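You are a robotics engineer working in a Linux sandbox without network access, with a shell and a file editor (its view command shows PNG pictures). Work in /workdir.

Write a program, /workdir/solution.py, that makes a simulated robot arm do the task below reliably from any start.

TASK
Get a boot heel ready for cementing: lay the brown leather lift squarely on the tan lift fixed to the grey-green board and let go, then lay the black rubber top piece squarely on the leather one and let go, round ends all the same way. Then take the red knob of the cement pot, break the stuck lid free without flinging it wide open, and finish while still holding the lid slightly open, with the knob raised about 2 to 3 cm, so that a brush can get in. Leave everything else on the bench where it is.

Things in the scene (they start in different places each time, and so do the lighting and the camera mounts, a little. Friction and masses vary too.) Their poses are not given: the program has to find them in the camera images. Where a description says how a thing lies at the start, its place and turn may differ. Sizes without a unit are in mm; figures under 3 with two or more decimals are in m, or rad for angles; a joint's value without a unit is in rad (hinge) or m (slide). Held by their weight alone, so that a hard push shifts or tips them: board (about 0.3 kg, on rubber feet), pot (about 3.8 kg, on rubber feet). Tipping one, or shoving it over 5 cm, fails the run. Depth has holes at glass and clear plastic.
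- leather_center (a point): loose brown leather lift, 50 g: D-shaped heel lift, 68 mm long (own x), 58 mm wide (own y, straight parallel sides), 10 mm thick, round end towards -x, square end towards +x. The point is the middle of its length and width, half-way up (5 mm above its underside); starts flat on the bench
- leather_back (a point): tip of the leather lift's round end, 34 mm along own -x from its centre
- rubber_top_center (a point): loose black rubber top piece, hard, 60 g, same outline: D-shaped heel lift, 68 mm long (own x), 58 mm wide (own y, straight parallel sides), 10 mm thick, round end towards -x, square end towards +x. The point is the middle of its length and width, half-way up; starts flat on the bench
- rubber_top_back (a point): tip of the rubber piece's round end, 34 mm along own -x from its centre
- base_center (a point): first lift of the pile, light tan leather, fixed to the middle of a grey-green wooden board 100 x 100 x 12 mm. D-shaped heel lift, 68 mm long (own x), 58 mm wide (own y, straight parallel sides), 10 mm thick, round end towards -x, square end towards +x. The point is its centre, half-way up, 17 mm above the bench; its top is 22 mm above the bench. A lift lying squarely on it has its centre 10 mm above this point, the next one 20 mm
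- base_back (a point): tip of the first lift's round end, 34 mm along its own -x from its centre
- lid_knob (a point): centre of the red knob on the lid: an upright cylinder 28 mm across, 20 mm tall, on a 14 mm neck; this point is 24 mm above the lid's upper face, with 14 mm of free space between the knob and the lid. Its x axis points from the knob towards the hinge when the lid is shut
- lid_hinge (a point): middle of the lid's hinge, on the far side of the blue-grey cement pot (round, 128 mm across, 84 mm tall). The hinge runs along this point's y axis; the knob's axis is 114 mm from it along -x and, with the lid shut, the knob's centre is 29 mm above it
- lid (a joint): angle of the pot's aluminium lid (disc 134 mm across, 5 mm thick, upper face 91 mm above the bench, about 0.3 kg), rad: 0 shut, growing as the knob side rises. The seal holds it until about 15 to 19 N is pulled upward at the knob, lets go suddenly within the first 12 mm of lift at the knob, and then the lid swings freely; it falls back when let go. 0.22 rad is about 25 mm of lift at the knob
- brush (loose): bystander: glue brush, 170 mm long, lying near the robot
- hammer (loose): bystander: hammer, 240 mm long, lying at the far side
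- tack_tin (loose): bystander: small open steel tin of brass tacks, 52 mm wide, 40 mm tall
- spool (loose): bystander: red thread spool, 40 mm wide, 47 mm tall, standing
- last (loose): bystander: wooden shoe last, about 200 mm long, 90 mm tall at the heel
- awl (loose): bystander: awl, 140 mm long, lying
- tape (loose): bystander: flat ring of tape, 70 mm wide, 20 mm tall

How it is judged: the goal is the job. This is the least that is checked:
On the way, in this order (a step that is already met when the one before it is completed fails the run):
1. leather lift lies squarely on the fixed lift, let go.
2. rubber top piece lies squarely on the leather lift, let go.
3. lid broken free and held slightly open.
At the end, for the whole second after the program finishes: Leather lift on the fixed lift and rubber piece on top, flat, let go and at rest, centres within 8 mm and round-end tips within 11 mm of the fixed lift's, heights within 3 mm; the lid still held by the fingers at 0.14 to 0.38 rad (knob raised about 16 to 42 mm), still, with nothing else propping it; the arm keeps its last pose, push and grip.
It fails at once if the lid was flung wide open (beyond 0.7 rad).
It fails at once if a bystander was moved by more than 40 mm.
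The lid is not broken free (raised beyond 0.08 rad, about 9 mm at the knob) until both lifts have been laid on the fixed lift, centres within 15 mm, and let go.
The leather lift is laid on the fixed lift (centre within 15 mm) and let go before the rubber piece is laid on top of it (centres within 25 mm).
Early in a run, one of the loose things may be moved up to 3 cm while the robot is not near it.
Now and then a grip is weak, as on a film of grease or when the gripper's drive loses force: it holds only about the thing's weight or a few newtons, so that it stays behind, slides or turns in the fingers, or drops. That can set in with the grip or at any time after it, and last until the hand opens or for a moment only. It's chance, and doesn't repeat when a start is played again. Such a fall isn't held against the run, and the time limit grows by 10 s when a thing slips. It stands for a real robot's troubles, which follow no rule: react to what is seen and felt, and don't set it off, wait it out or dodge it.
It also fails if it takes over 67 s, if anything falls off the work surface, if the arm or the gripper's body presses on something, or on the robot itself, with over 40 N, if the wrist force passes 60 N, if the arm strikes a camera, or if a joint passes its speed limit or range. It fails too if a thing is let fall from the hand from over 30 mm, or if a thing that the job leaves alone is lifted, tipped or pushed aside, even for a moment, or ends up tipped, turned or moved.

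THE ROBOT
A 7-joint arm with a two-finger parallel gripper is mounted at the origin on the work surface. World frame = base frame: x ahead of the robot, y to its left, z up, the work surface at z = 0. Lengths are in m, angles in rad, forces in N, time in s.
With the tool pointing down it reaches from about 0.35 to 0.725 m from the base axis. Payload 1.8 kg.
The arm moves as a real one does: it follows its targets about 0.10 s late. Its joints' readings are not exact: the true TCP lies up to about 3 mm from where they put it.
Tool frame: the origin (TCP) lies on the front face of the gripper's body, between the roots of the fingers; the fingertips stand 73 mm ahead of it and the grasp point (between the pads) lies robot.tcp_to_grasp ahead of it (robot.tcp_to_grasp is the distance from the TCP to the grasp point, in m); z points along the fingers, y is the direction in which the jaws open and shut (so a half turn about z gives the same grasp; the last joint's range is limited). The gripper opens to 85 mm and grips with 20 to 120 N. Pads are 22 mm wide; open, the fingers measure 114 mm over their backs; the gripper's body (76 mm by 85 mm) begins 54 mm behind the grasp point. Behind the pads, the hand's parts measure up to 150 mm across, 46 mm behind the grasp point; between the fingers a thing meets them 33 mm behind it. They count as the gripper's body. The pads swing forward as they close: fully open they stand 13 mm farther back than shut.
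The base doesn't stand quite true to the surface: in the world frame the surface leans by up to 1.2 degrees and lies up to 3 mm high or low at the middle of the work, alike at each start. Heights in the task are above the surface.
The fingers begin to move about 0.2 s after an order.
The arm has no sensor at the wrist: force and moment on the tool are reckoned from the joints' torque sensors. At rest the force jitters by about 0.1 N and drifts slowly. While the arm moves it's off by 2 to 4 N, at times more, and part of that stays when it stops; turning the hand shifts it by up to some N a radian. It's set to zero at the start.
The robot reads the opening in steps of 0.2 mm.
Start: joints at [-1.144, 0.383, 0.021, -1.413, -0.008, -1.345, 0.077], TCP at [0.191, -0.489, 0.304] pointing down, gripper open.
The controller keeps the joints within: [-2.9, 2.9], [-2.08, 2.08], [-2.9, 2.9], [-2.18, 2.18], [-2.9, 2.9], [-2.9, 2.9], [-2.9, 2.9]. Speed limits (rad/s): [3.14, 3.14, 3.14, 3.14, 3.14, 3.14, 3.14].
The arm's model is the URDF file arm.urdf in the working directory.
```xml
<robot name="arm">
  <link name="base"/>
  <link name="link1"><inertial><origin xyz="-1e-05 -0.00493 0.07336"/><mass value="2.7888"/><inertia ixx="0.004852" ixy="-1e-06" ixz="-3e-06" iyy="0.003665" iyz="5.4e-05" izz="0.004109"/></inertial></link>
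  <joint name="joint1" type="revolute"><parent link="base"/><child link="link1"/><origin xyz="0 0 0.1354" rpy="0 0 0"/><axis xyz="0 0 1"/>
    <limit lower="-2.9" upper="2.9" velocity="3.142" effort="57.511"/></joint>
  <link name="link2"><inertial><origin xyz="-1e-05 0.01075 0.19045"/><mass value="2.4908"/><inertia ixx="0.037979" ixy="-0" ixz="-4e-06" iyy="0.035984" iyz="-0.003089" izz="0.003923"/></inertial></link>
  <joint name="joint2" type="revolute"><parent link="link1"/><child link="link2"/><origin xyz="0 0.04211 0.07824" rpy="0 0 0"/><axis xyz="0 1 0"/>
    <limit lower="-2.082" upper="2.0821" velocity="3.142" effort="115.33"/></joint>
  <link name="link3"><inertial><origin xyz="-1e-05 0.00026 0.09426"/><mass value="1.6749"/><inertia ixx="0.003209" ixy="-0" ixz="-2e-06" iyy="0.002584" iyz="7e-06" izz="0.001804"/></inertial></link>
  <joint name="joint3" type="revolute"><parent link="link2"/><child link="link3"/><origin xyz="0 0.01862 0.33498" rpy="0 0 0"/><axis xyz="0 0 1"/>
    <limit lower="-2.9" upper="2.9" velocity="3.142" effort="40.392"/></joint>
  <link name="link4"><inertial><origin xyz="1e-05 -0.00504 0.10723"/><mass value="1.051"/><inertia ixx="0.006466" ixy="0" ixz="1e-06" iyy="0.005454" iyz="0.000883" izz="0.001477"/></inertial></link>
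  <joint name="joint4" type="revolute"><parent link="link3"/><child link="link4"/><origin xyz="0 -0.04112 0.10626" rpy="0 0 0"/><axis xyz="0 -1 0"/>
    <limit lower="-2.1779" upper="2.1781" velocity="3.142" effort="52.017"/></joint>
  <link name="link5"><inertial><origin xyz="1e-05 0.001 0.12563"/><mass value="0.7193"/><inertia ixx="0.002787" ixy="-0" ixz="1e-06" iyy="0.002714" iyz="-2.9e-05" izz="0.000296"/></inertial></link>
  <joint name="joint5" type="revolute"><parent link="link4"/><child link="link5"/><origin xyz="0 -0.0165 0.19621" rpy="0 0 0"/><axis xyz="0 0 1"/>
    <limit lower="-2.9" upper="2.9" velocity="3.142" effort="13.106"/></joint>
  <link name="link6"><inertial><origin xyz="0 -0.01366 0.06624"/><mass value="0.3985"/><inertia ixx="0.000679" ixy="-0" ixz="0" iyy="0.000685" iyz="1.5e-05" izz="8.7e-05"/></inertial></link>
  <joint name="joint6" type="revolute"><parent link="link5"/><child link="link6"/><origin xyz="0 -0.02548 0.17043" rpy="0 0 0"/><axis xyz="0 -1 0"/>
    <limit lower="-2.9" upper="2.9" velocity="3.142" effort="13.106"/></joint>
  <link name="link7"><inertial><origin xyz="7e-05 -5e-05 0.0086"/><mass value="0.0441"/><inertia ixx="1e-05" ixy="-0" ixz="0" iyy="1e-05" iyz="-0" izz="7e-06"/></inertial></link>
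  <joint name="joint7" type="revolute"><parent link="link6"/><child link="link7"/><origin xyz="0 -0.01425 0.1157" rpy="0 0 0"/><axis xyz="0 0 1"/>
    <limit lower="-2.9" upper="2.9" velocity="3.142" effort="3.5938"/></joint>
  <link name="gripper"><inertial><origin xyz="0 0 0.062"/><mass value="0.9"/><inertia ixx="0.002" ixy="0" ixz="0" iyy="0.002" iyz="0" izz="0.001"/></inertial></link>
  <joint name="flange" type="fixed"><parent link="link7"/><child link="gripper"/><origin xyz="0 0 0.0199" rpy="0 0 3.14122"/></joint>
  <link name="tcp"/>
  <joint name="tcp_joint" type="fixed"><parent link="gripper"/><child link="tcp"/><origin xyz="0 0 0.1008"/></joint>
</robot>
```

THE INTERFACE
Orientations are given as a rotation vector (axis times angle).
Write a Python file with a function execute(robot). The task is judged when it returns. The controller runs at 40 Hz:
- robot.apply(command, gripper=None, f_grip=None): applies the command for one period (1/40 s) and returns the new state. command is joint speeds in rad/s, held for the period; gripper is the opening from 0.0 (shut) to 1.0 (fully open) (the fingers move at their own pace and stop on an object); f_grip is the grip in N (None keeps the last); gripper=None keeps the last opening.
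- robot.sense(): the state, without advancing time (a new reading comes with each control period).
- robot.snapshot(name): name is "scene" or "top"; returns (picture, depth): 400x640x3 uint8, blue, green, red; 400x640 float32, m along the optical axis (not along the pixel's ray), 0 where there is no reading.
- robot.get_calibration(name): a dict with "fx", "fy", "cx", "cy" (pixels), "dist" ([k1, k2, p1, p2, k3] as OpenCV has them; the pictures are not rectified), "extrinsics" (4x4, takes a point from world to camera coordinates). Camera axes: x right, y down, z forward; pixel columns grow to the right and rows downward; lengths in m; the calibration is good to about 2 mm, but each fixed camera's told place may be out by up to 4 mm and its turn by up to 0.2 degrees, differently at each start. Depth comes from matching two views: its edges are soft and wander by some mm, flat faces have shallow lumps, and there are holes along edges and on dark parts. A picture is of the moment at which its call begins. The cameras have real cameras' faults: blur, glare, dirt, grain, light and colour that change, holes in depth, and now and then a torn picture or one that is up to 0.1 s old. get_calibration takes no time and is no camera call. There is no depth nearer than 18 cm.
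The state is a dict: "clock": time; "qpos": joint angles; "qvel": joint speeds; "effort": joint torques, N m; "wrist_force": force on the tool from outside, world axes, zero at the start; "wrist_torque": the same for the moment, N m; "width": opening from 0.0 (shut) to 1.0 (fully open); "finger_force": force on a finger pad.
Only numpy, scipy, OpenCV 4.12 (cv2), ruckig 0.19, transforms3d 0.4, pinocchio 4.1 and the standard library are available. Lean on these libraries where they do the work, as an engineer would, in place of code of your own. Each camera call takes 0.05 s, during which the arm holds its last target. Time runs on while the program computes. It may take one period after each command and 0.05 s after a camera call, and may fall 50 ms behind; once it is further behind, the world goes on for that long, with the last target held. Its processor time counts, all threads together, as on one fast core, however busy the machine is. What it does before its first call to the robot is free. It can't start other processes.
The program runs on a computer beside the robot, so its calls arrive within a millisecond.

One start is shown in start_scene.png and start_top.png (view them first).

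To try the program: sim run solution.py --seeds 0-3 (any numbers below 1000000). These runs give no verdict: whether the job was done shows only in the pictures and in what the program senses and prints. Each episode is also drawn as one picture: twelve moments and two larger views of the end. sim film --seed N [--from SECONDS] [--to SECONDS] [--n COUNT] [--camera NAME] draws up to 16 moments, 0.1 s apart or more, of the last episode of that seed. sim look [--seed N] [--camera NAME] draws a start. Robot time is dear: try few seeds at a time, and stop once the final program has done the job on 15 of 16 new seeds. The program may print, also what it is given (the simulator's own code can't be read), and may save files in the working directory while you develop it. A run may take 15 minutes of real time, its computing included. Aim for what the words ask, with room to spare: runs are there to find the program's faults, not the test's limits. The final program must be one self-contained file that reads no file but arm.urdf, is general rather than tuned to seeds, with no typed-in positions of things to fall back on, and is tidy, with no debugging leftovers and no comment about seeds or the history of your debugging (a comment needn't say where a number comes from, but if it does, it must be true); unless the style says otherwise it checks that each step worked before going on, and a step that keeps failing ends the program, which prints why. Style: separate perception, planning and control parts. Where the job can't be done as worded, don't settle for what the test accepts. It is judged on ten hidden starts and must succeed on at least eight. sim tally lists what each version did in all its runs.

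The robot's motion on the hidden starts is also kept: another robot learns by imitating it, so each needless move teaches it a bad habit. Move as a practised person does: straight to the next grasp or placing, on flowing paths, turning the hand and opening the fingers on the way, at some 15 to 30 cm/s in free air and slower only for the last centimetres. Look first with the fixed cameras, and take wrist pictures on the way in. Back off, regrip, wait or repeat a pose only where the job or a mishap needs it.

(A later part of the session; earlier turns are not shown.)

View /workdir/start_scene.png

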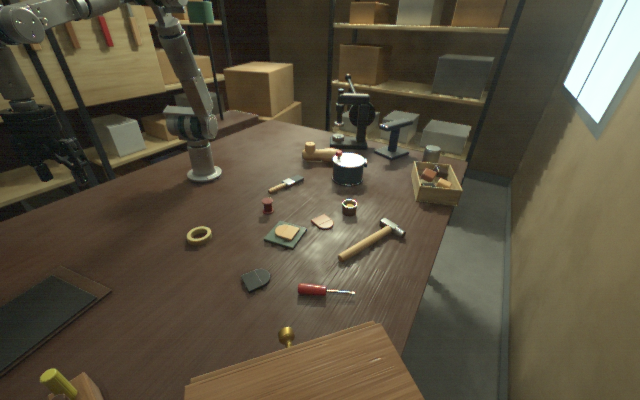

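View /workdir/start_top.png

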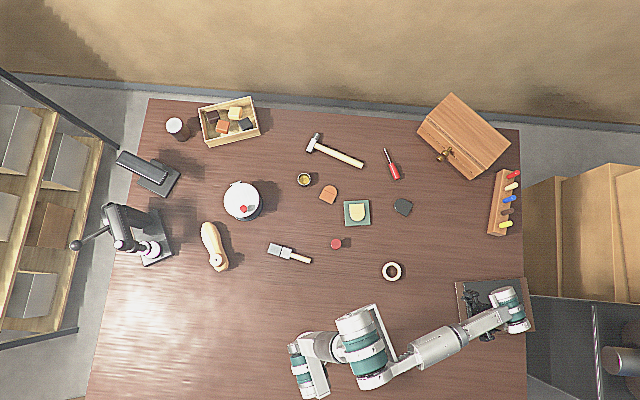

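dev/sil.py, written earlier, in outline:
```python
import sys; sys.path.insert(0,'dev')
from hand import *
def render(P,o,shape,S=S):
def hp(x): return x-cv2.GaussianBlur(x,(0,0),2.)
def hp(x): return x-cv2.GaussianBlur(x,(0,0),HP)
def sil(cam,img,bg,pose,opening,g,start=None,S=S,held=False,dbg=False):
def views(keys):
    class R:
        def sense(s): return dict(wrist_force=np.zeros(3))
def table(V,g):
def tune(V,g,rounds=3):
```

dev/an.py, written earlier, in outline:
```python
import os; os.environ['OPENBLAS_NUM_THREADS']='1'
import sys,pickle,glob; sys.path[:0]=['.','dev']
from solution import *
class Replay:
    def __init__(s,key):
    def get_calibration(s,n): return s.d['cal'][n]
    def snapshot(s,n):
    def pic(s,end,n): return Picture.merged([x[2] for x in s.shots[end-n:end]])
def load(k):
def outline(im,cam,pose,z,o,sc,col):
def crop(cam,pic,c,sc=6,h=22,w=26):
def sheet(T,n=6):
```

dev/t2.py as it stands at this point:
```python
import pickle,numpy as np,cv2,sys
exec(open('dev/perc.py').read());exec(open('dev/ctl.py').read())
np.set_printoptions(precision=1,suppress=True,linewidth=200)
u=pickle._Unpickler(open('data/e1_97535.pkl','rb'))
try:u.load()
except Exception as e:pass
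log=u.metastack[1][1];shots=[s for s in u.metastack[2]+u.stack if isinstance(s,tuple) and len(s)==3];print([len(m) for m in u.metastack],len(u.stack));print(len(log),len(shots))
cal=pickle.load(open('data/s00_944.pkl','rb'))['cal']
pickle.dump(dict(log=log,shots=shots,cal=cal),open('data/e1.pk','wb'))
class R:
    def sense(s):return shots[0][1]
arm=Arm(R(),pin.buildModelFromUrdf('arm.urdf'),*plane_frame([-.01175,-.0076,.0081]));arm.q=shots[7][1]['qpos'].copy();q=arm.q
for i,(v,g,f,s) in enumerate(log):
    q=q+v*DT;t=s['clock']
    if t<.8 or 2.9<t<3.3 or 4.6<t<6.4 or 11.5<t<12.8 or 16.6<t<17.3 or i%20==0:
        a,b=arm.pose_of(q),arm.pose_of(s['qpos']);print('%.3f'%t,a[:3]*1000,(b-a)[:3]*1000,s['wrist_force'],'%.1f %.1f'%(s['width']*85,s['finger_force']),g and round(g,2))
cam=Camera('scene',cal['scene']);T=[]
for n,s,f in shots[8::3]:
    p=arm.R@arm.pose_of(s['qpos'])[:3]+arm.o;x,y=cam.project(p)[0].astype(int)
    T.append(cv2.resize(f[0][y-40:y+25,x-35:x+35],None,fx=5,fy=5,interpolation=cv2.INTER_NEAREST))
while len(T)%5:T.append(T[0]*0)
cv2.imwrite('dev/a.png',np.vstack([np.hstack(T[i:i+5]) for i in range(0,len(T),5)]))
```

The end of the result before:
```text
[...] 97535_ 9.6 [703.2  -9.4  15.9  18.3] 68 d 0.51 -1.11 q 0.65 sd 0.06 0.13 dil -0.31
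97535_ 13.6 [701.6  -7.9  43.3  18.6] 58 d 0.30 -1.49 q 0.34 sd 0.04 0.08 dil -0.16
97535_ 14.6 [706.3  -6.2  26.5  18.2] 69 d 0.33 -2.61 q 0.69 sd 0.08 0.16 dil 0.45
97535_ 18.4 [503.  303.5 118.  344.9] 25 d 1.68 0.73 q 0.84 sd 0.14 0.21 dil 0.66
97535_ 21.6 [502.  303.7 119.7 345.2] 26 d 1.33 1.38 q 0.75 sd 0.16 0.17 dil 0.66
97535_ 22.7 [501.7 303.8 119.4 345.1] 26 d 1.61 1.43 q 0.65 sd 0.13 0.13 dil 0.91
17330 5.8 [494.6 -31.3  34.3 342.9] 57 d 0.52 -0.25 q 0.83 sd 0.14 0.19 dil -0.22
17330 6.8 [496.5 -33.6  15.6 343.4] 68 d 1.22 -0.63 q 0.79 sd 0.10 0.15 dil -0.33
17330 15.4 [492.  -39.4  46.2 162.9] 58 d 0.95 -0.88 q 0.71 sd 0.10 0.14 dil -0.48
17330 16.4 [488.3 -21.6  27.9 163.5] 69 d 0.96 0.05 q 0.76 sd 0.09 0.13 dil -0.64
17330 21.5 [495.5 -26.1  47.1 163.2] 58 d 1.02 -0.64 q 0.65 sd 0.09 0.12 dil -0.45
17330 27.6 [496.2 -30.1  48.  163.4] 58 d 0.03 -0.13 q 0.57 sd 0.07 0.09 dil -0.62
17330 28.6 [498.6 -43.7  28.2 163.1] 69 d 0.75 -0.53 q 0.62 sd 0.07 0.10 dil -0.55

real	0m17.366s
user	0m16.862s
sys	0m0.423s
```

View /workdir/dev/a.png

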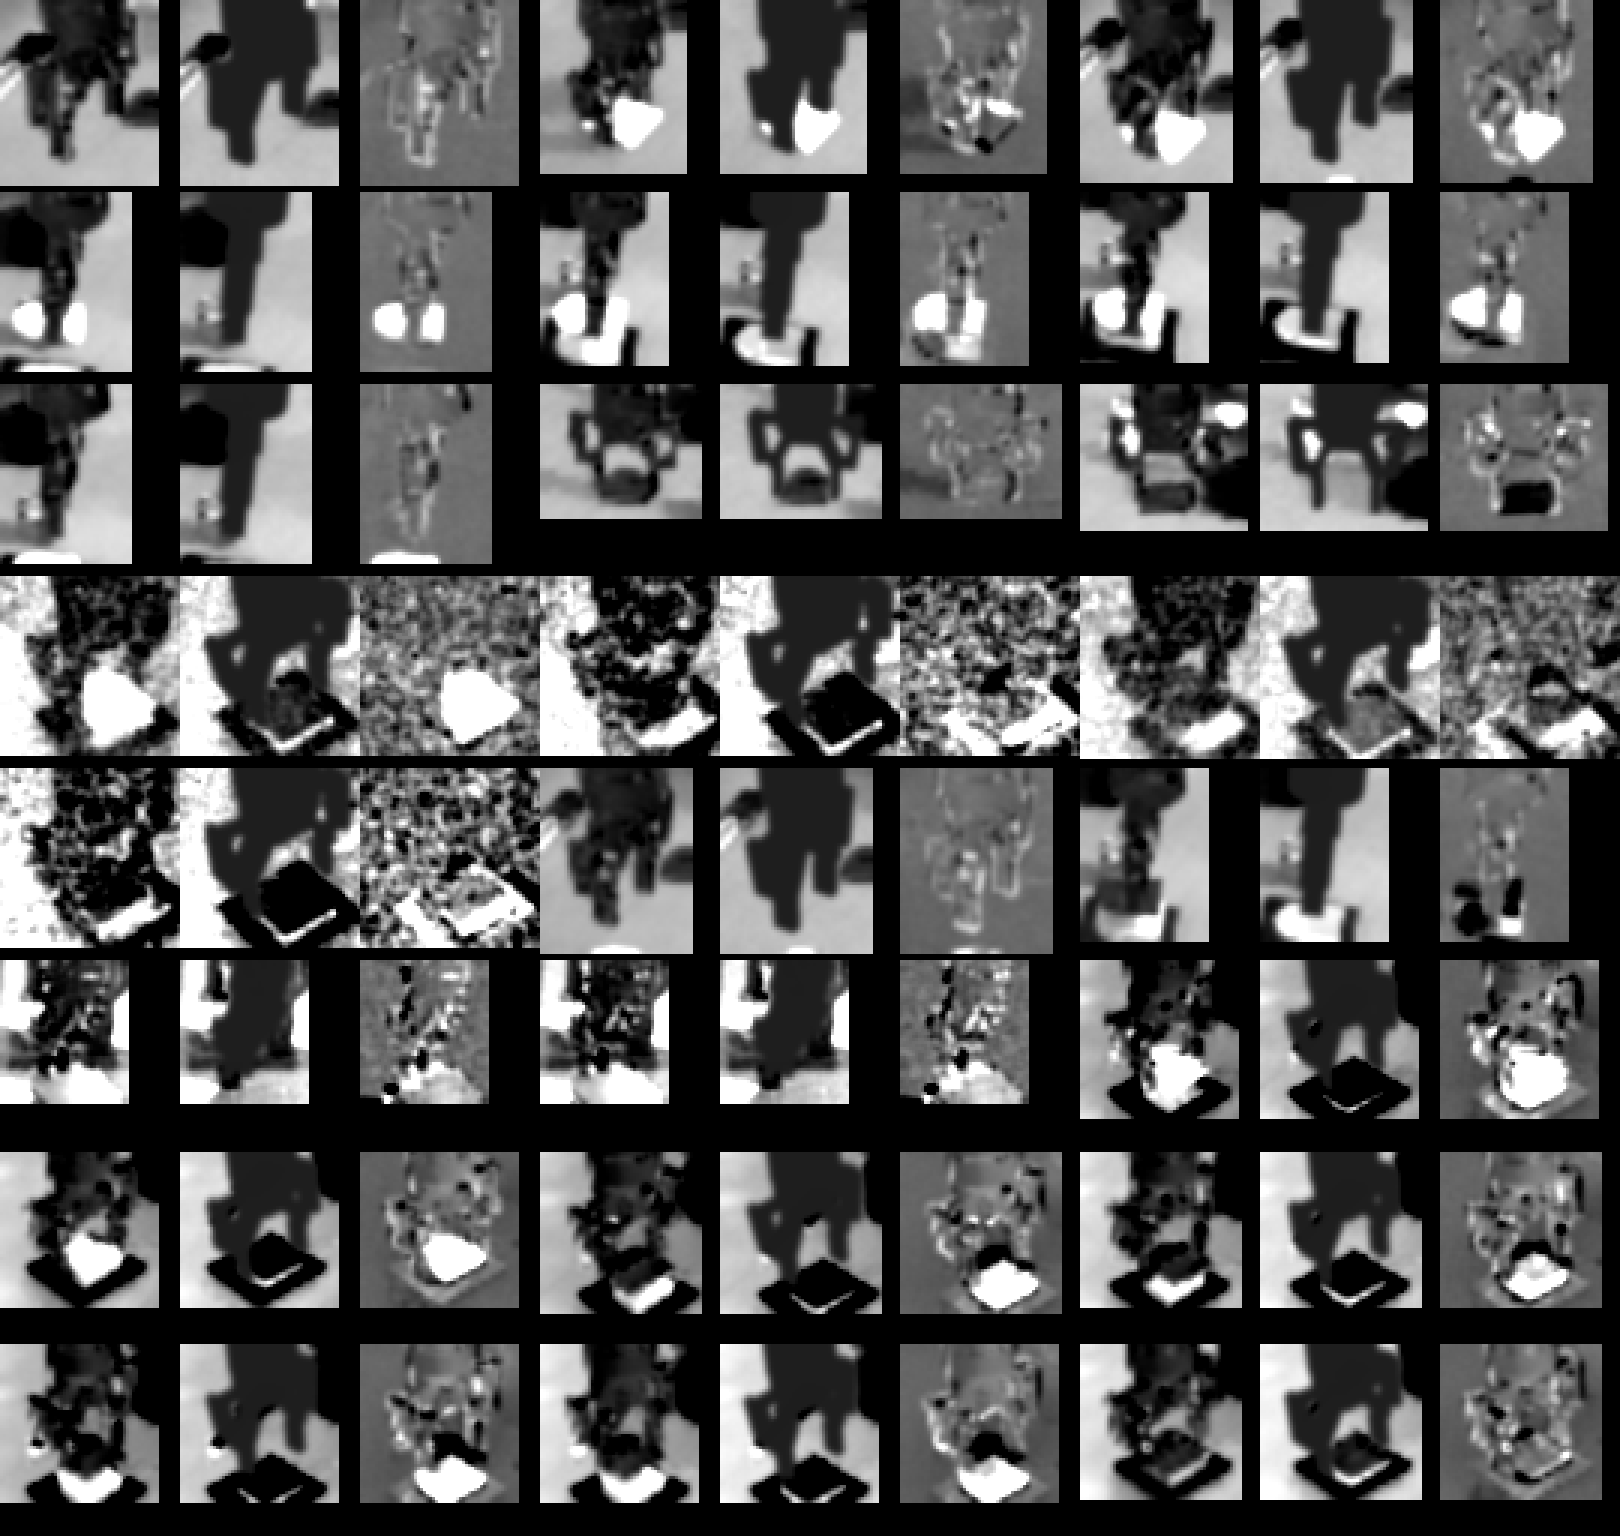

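```bash
cd /workdir; cat > dev/t5.py <<'E'
import sys; sys.path.insert(0,'dev')
from sil import *
G0.update({'spw': 16.5, 'fow': 9.0, 'forr': 6.0, 'drw': 6.5, 'basz': 34, 'bw': 17, 'by': 32, 'bz': 67.5, 'bw2': 19, 'by2': 17, 'bz2': 78})
class R:
    def sense(s): return dict(wrist_force=np.zeros(3))
arm=Arm(R(),pin.buildModelFromUrdf('arm.urdf'),np.zeros(7),[0,0,0]);T=[]
for k in('30907','97535_','17330'):
    r=Replay(glob.glob('data/r*'+k+'*')[0]);cam=Camera(r.d['cal']['top'])
    for name,i,_,_ in [e for e in r.d['ev'] if e[0]=='truth'][:4]:
        s=r.shots[i-1][1];pose=arm._pose_of(s['qpos']);im,o=crop(cam,r.pic(i,2),pose[:3]+(0,0,.07),6,38,38);m=np.zeros(im.shape[:2],np.uint8)
        for p in polys(cam,pose,s['width']*.085,G0): cv2.fillConvexPoly(m,((p-o+.5)*6).astype(np.int32),255)
        cv2.drawContours(im,cv2.findContours(m,cv2.RETR_LIST,cv2.CHAIN_APPROX_NONE)[0],-1,(0,255,0),1);T.append(im)
        for j in (4,5,6,7):
            p=cam.project(arm.data.oMi[j].translation)[0];cv2.circle(im,((p-o+.5)*6).astype(int).tolist(),4,(0,0,255),-1)
sheet(T,4)
E
python3 dev/t5.py
```

View /workdir/dev/a.png

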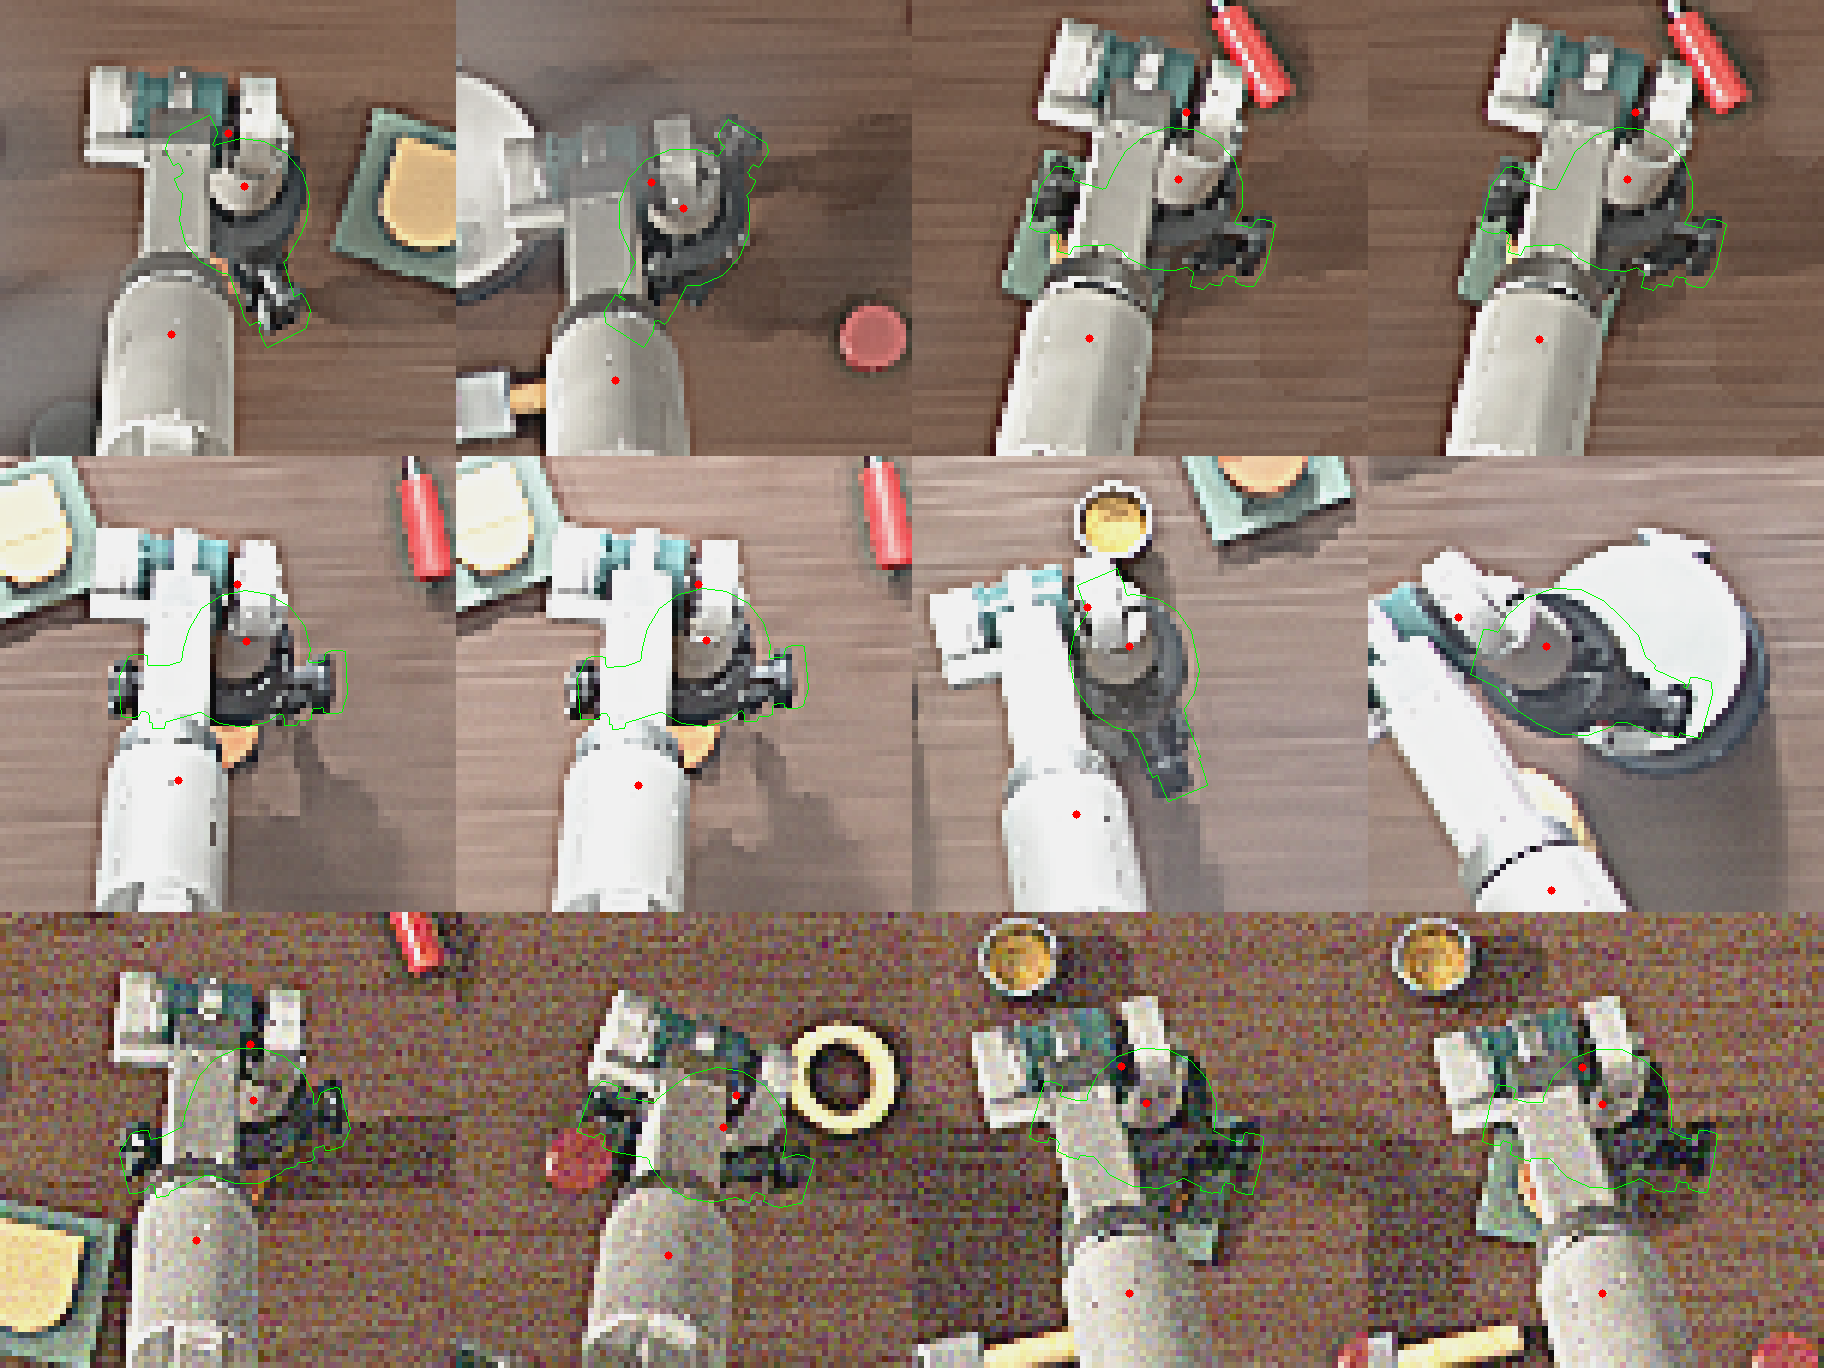

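```bash
cd /workdir; cat > dev/t6.py <<'E'
import sys; sys.path.insert(0,'dev')
from an import *
model=pin.buildModelFromUrdf('arm.urdf');data=model.createData();T=[]
def views():
    d=pickle.load(open('data/e1.pk','rb'));cam=Camera(d['cal']['top'])
    for k in(10,19,22,31): yield 'e1',cam,d['shots'][k][1],Picture.merged([d['shots'][k][2]])
    for k in('30907','97535_','17330'):
        r=Replay(glob.glob('data/r*'+k+'*')[0]);cam=Camera(r.d['cal']['top'])
        for name,i,_,_ in [e for e in r.d['ev'] if e[0]=='truth'][:3]+[e for e in r.d['ev'] if e[0] in('search','end')][:1]:
            j=max(j for j in range(i) if r.shots[j][0]=='top')+1
            yield k,cam,r.shots[j-1][1],r.pic(j,2)
if __name__=='__main__':
  for k,cam,s,pic in views():
    pin.forwardKinematics(model,data,s['qpos']);M=data.oMi[6];b=M.rotation[:,1];o=M.translation;v=o-cam.position;c=np.cross(b,v);c/=np.linalg.norm(c)
    if c[:2]@o[:2]<0:c=-c
    Cc,Bb=np.meshgrid(np.arange(.06,-.16,-.0005),np.arange(.13,-.07,-.0005),indexing='ij')
    uv=cam.project(o+Cc[...,None]*c+Bb[...,None]*b).reshape(*Cc.shape,2).astype(np.float32)
    im=cv2.remap(pic.colour,uv,None,cv2.INTER_CUBIC).clip(0,255).astype(np.uint8)
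    for i in range(0,440,40):
        for j in range(20,400,40): cv2.circle(im,(j,i),1,(0,0,255) if i==120 or j==260 else (255,0,0),-1)
    cv2.putText(im,'%s %.0f'%(k,57.3*math.asin(data.oMi[5].rotation[2,2])),(5,15),0,.5,(0,255,0));T.append(im)
  sheet(T,4)
E
python3 dev/t6.py
```

View /workdir/dev/a.png

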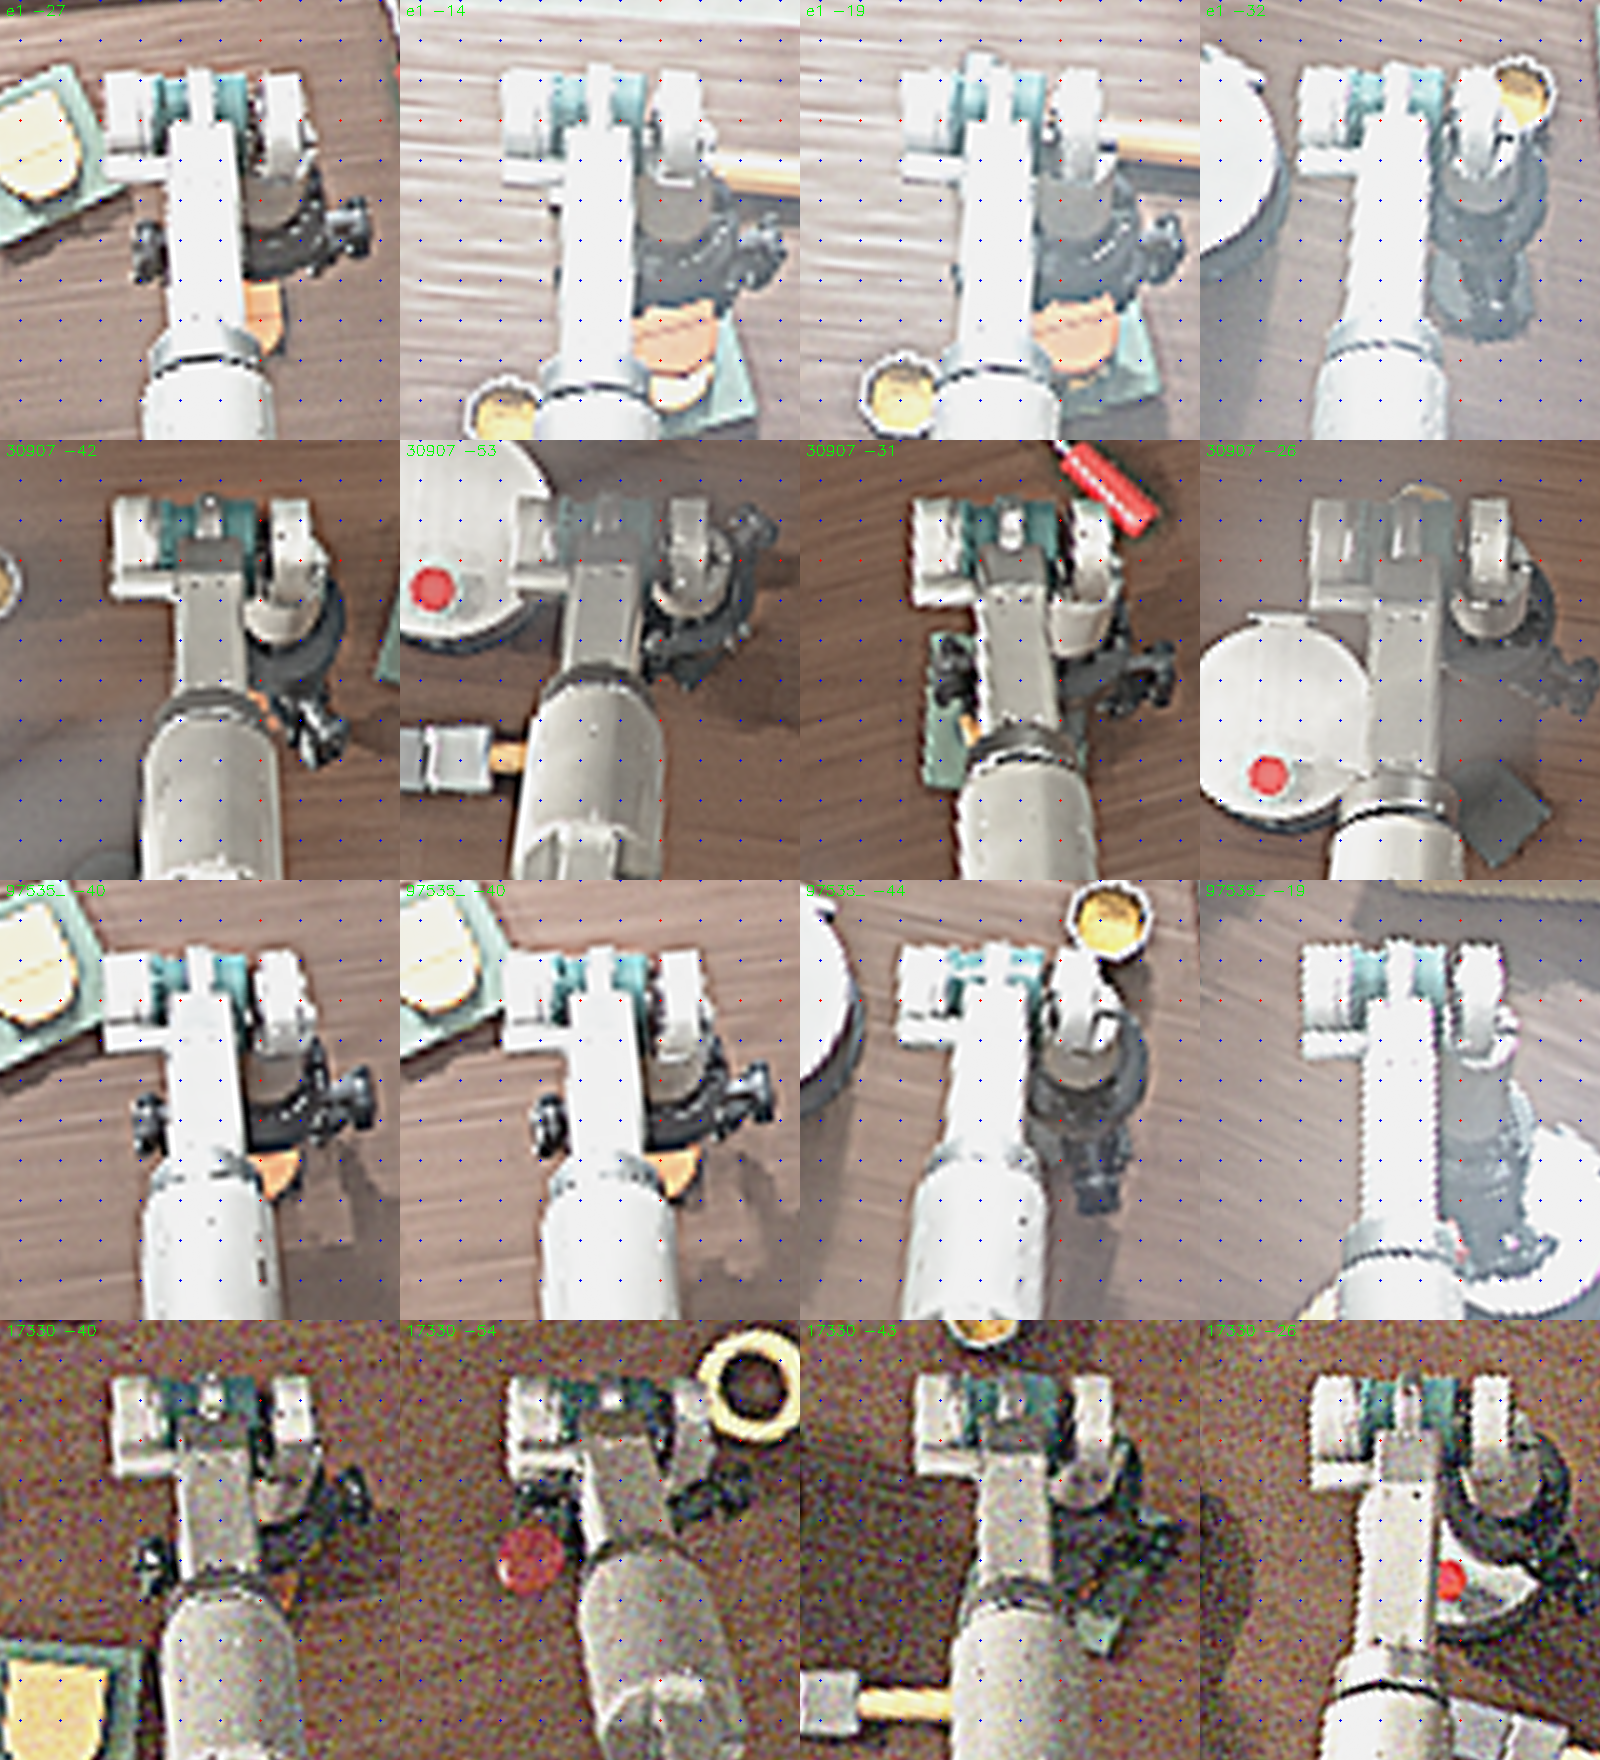

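```bash
cd /workdir; cat > dev/t7.py <<'E'
import sys; sys.path.insert(0,'dev')
from an import *
from scipy.ndimage import gaussian_filter1d
model=pin.buildModelFromUrdf('arm.urdf');data=model.createData();T=[]
def views():
    d=pickle.load(open('data/e1.pk','rb'));cam=Camera(d['cal']['top'])
    for k in range(10,38,3):
        if abs(d['shots'][k][1]['qvel']).max()<.1: yield 'e1',cam,d['shots'][k][1],Picture.merged([d['shots'][k][2]])
    for k in('30907','97535_','17330'):
        r=Replay(glob.glob('data/r*'+k+'*')[0]);cam=Camera(r.d['cal']['top'])
        for name,i,_,_ in [e for e in r.d['ev'] if e[0] in('truth','search','end')][:9]:
            j=max(j for j in range(i) if r.shots[j][0]=='top')+1
            yield k,cam,r.shots[j-1][1],r.pic(j,2)
BR=np.array([.8,.7,-.7]);TE=np.array([.5,.5,-1.])
E=[(6,1,.055,.072,.028,1,BR),(6,1,.034,.049,.027,1,TE),(6,1,.005,.017,.027,1,TE),(6,1,-.021,-.009,.028,1,BR),(5,2,-.02,.025,.033,1,BR),(5,2,-.02,.025,.033,-1,BR)]
s_=np.arange(-.016,.0161,.00025)
for k,cam,s,pic in views():
    pin.forwardKinematics(model,data,s['qpos']);o=[];ims=[]
    for j,ax,a0,a1,r,side,w in E:
        M=data.oMi[j];a=M.rotation[:,ax];P=M.translation+np.linspace(a0,a1,12)[:,None]*a;n=np.cross(P[6]-cam.position,a);n*=side/np.linalg.norm(n)
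        if j==6 and n[:2]@P[0,:2]<0:n=-n
        uv=cam.project(P[:,None]+(r+s_)[:,None]*n).reshape(12,-1,2).astype(np.float32)
        st=cv2.remap(pic.colour,uv,None,cv2.INTER_CUBIC);g=-gaussian_filter1d(st.mean(0)@w,6,order=1);o.append(s_[g.argmax()]*1000);ims.append(st)
    print('%7s'%k,data.oMi[6].translation*1000,np.array(o[:4]),'tang %.1f grow %.1f'%((o[4]-o[5])/2,(o[4]+o[5])/2))
    M=data.oMi[5];a=M.rotation[:,2];n=np.cross(M.translation-cam.position,a);n/=np.linalg.norm(n)
    A,N=np.meshgrid(np.arange(.1,-.1,-.001),np.arange(-.06,.06,.001),indexing='ij')
    im=cv2.remap(pic.colour,cam.project(M.translation+A[...,None]*a+N[...,None]*n).reshape(*A.shape,2).astype(np.float32),None,cv2.INTER_CUBIC).clip(0,255).astype(np.uint8);im[::20,::20]=(0,0,255);T.append(im)
sheet(T,12)
E
python3 dev/t7.py
```

View /workdir/dev/a.png

```text
     e1 [ 580.  -112.9  402.6] [-4.  -6.2 -4.  -4.7] tang -4.8 grow -4.7
     e1 [ 580.1 -110.2  303.5] [-3.2 -6.2 -4.  -3.2] tang -4.5 grow -4.5
     e1 [ 580.5 -113.8  390.9] [-3.5 -6.2 -4.7 -4.5] tang -4.6 grow -4.9
     e1 [705.9  10.5 349.5] [-3.5 -8.  -3.7 -2.5] tang -5.3 grow -5.0
     e1 [705.6  10.5 332.5] [-3.5 -7.2 -3.7 -0.5] tang -4.8 grow -5.2
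     e1 [706.4  10.3 398.6] [-2.7 -5.2 -3.2 -3.2] tang -4.6 grow -4.4
     e1 [525.5  98.5 403.5] [-1.7 -3.7 -2.   0.5] tang -5.5 grow -5.0
     e1 [523.5  95.  301.6] [-1.2 -3.7 -1.5 -0.5] tang -5.5 grow -5.0
Traceback (most recent call last):
  File "/workdir/dev/t7.py", line 17, in <module>
    for k,cam,s,pic in views():
                       ~~~~~^^
  File "/workdir/dev/t7.py", line 8, in views
    if abs(d['shots'][k][1]['qvel']).max()<.1: yield 'e1',cam,d['shots'][k][1],Picture.merged([d['shots'][k][2]])
           ~~~~~~~~~~~~~~~~^^^^^^^^
TypeError: 'int' object is not subscriptable
```

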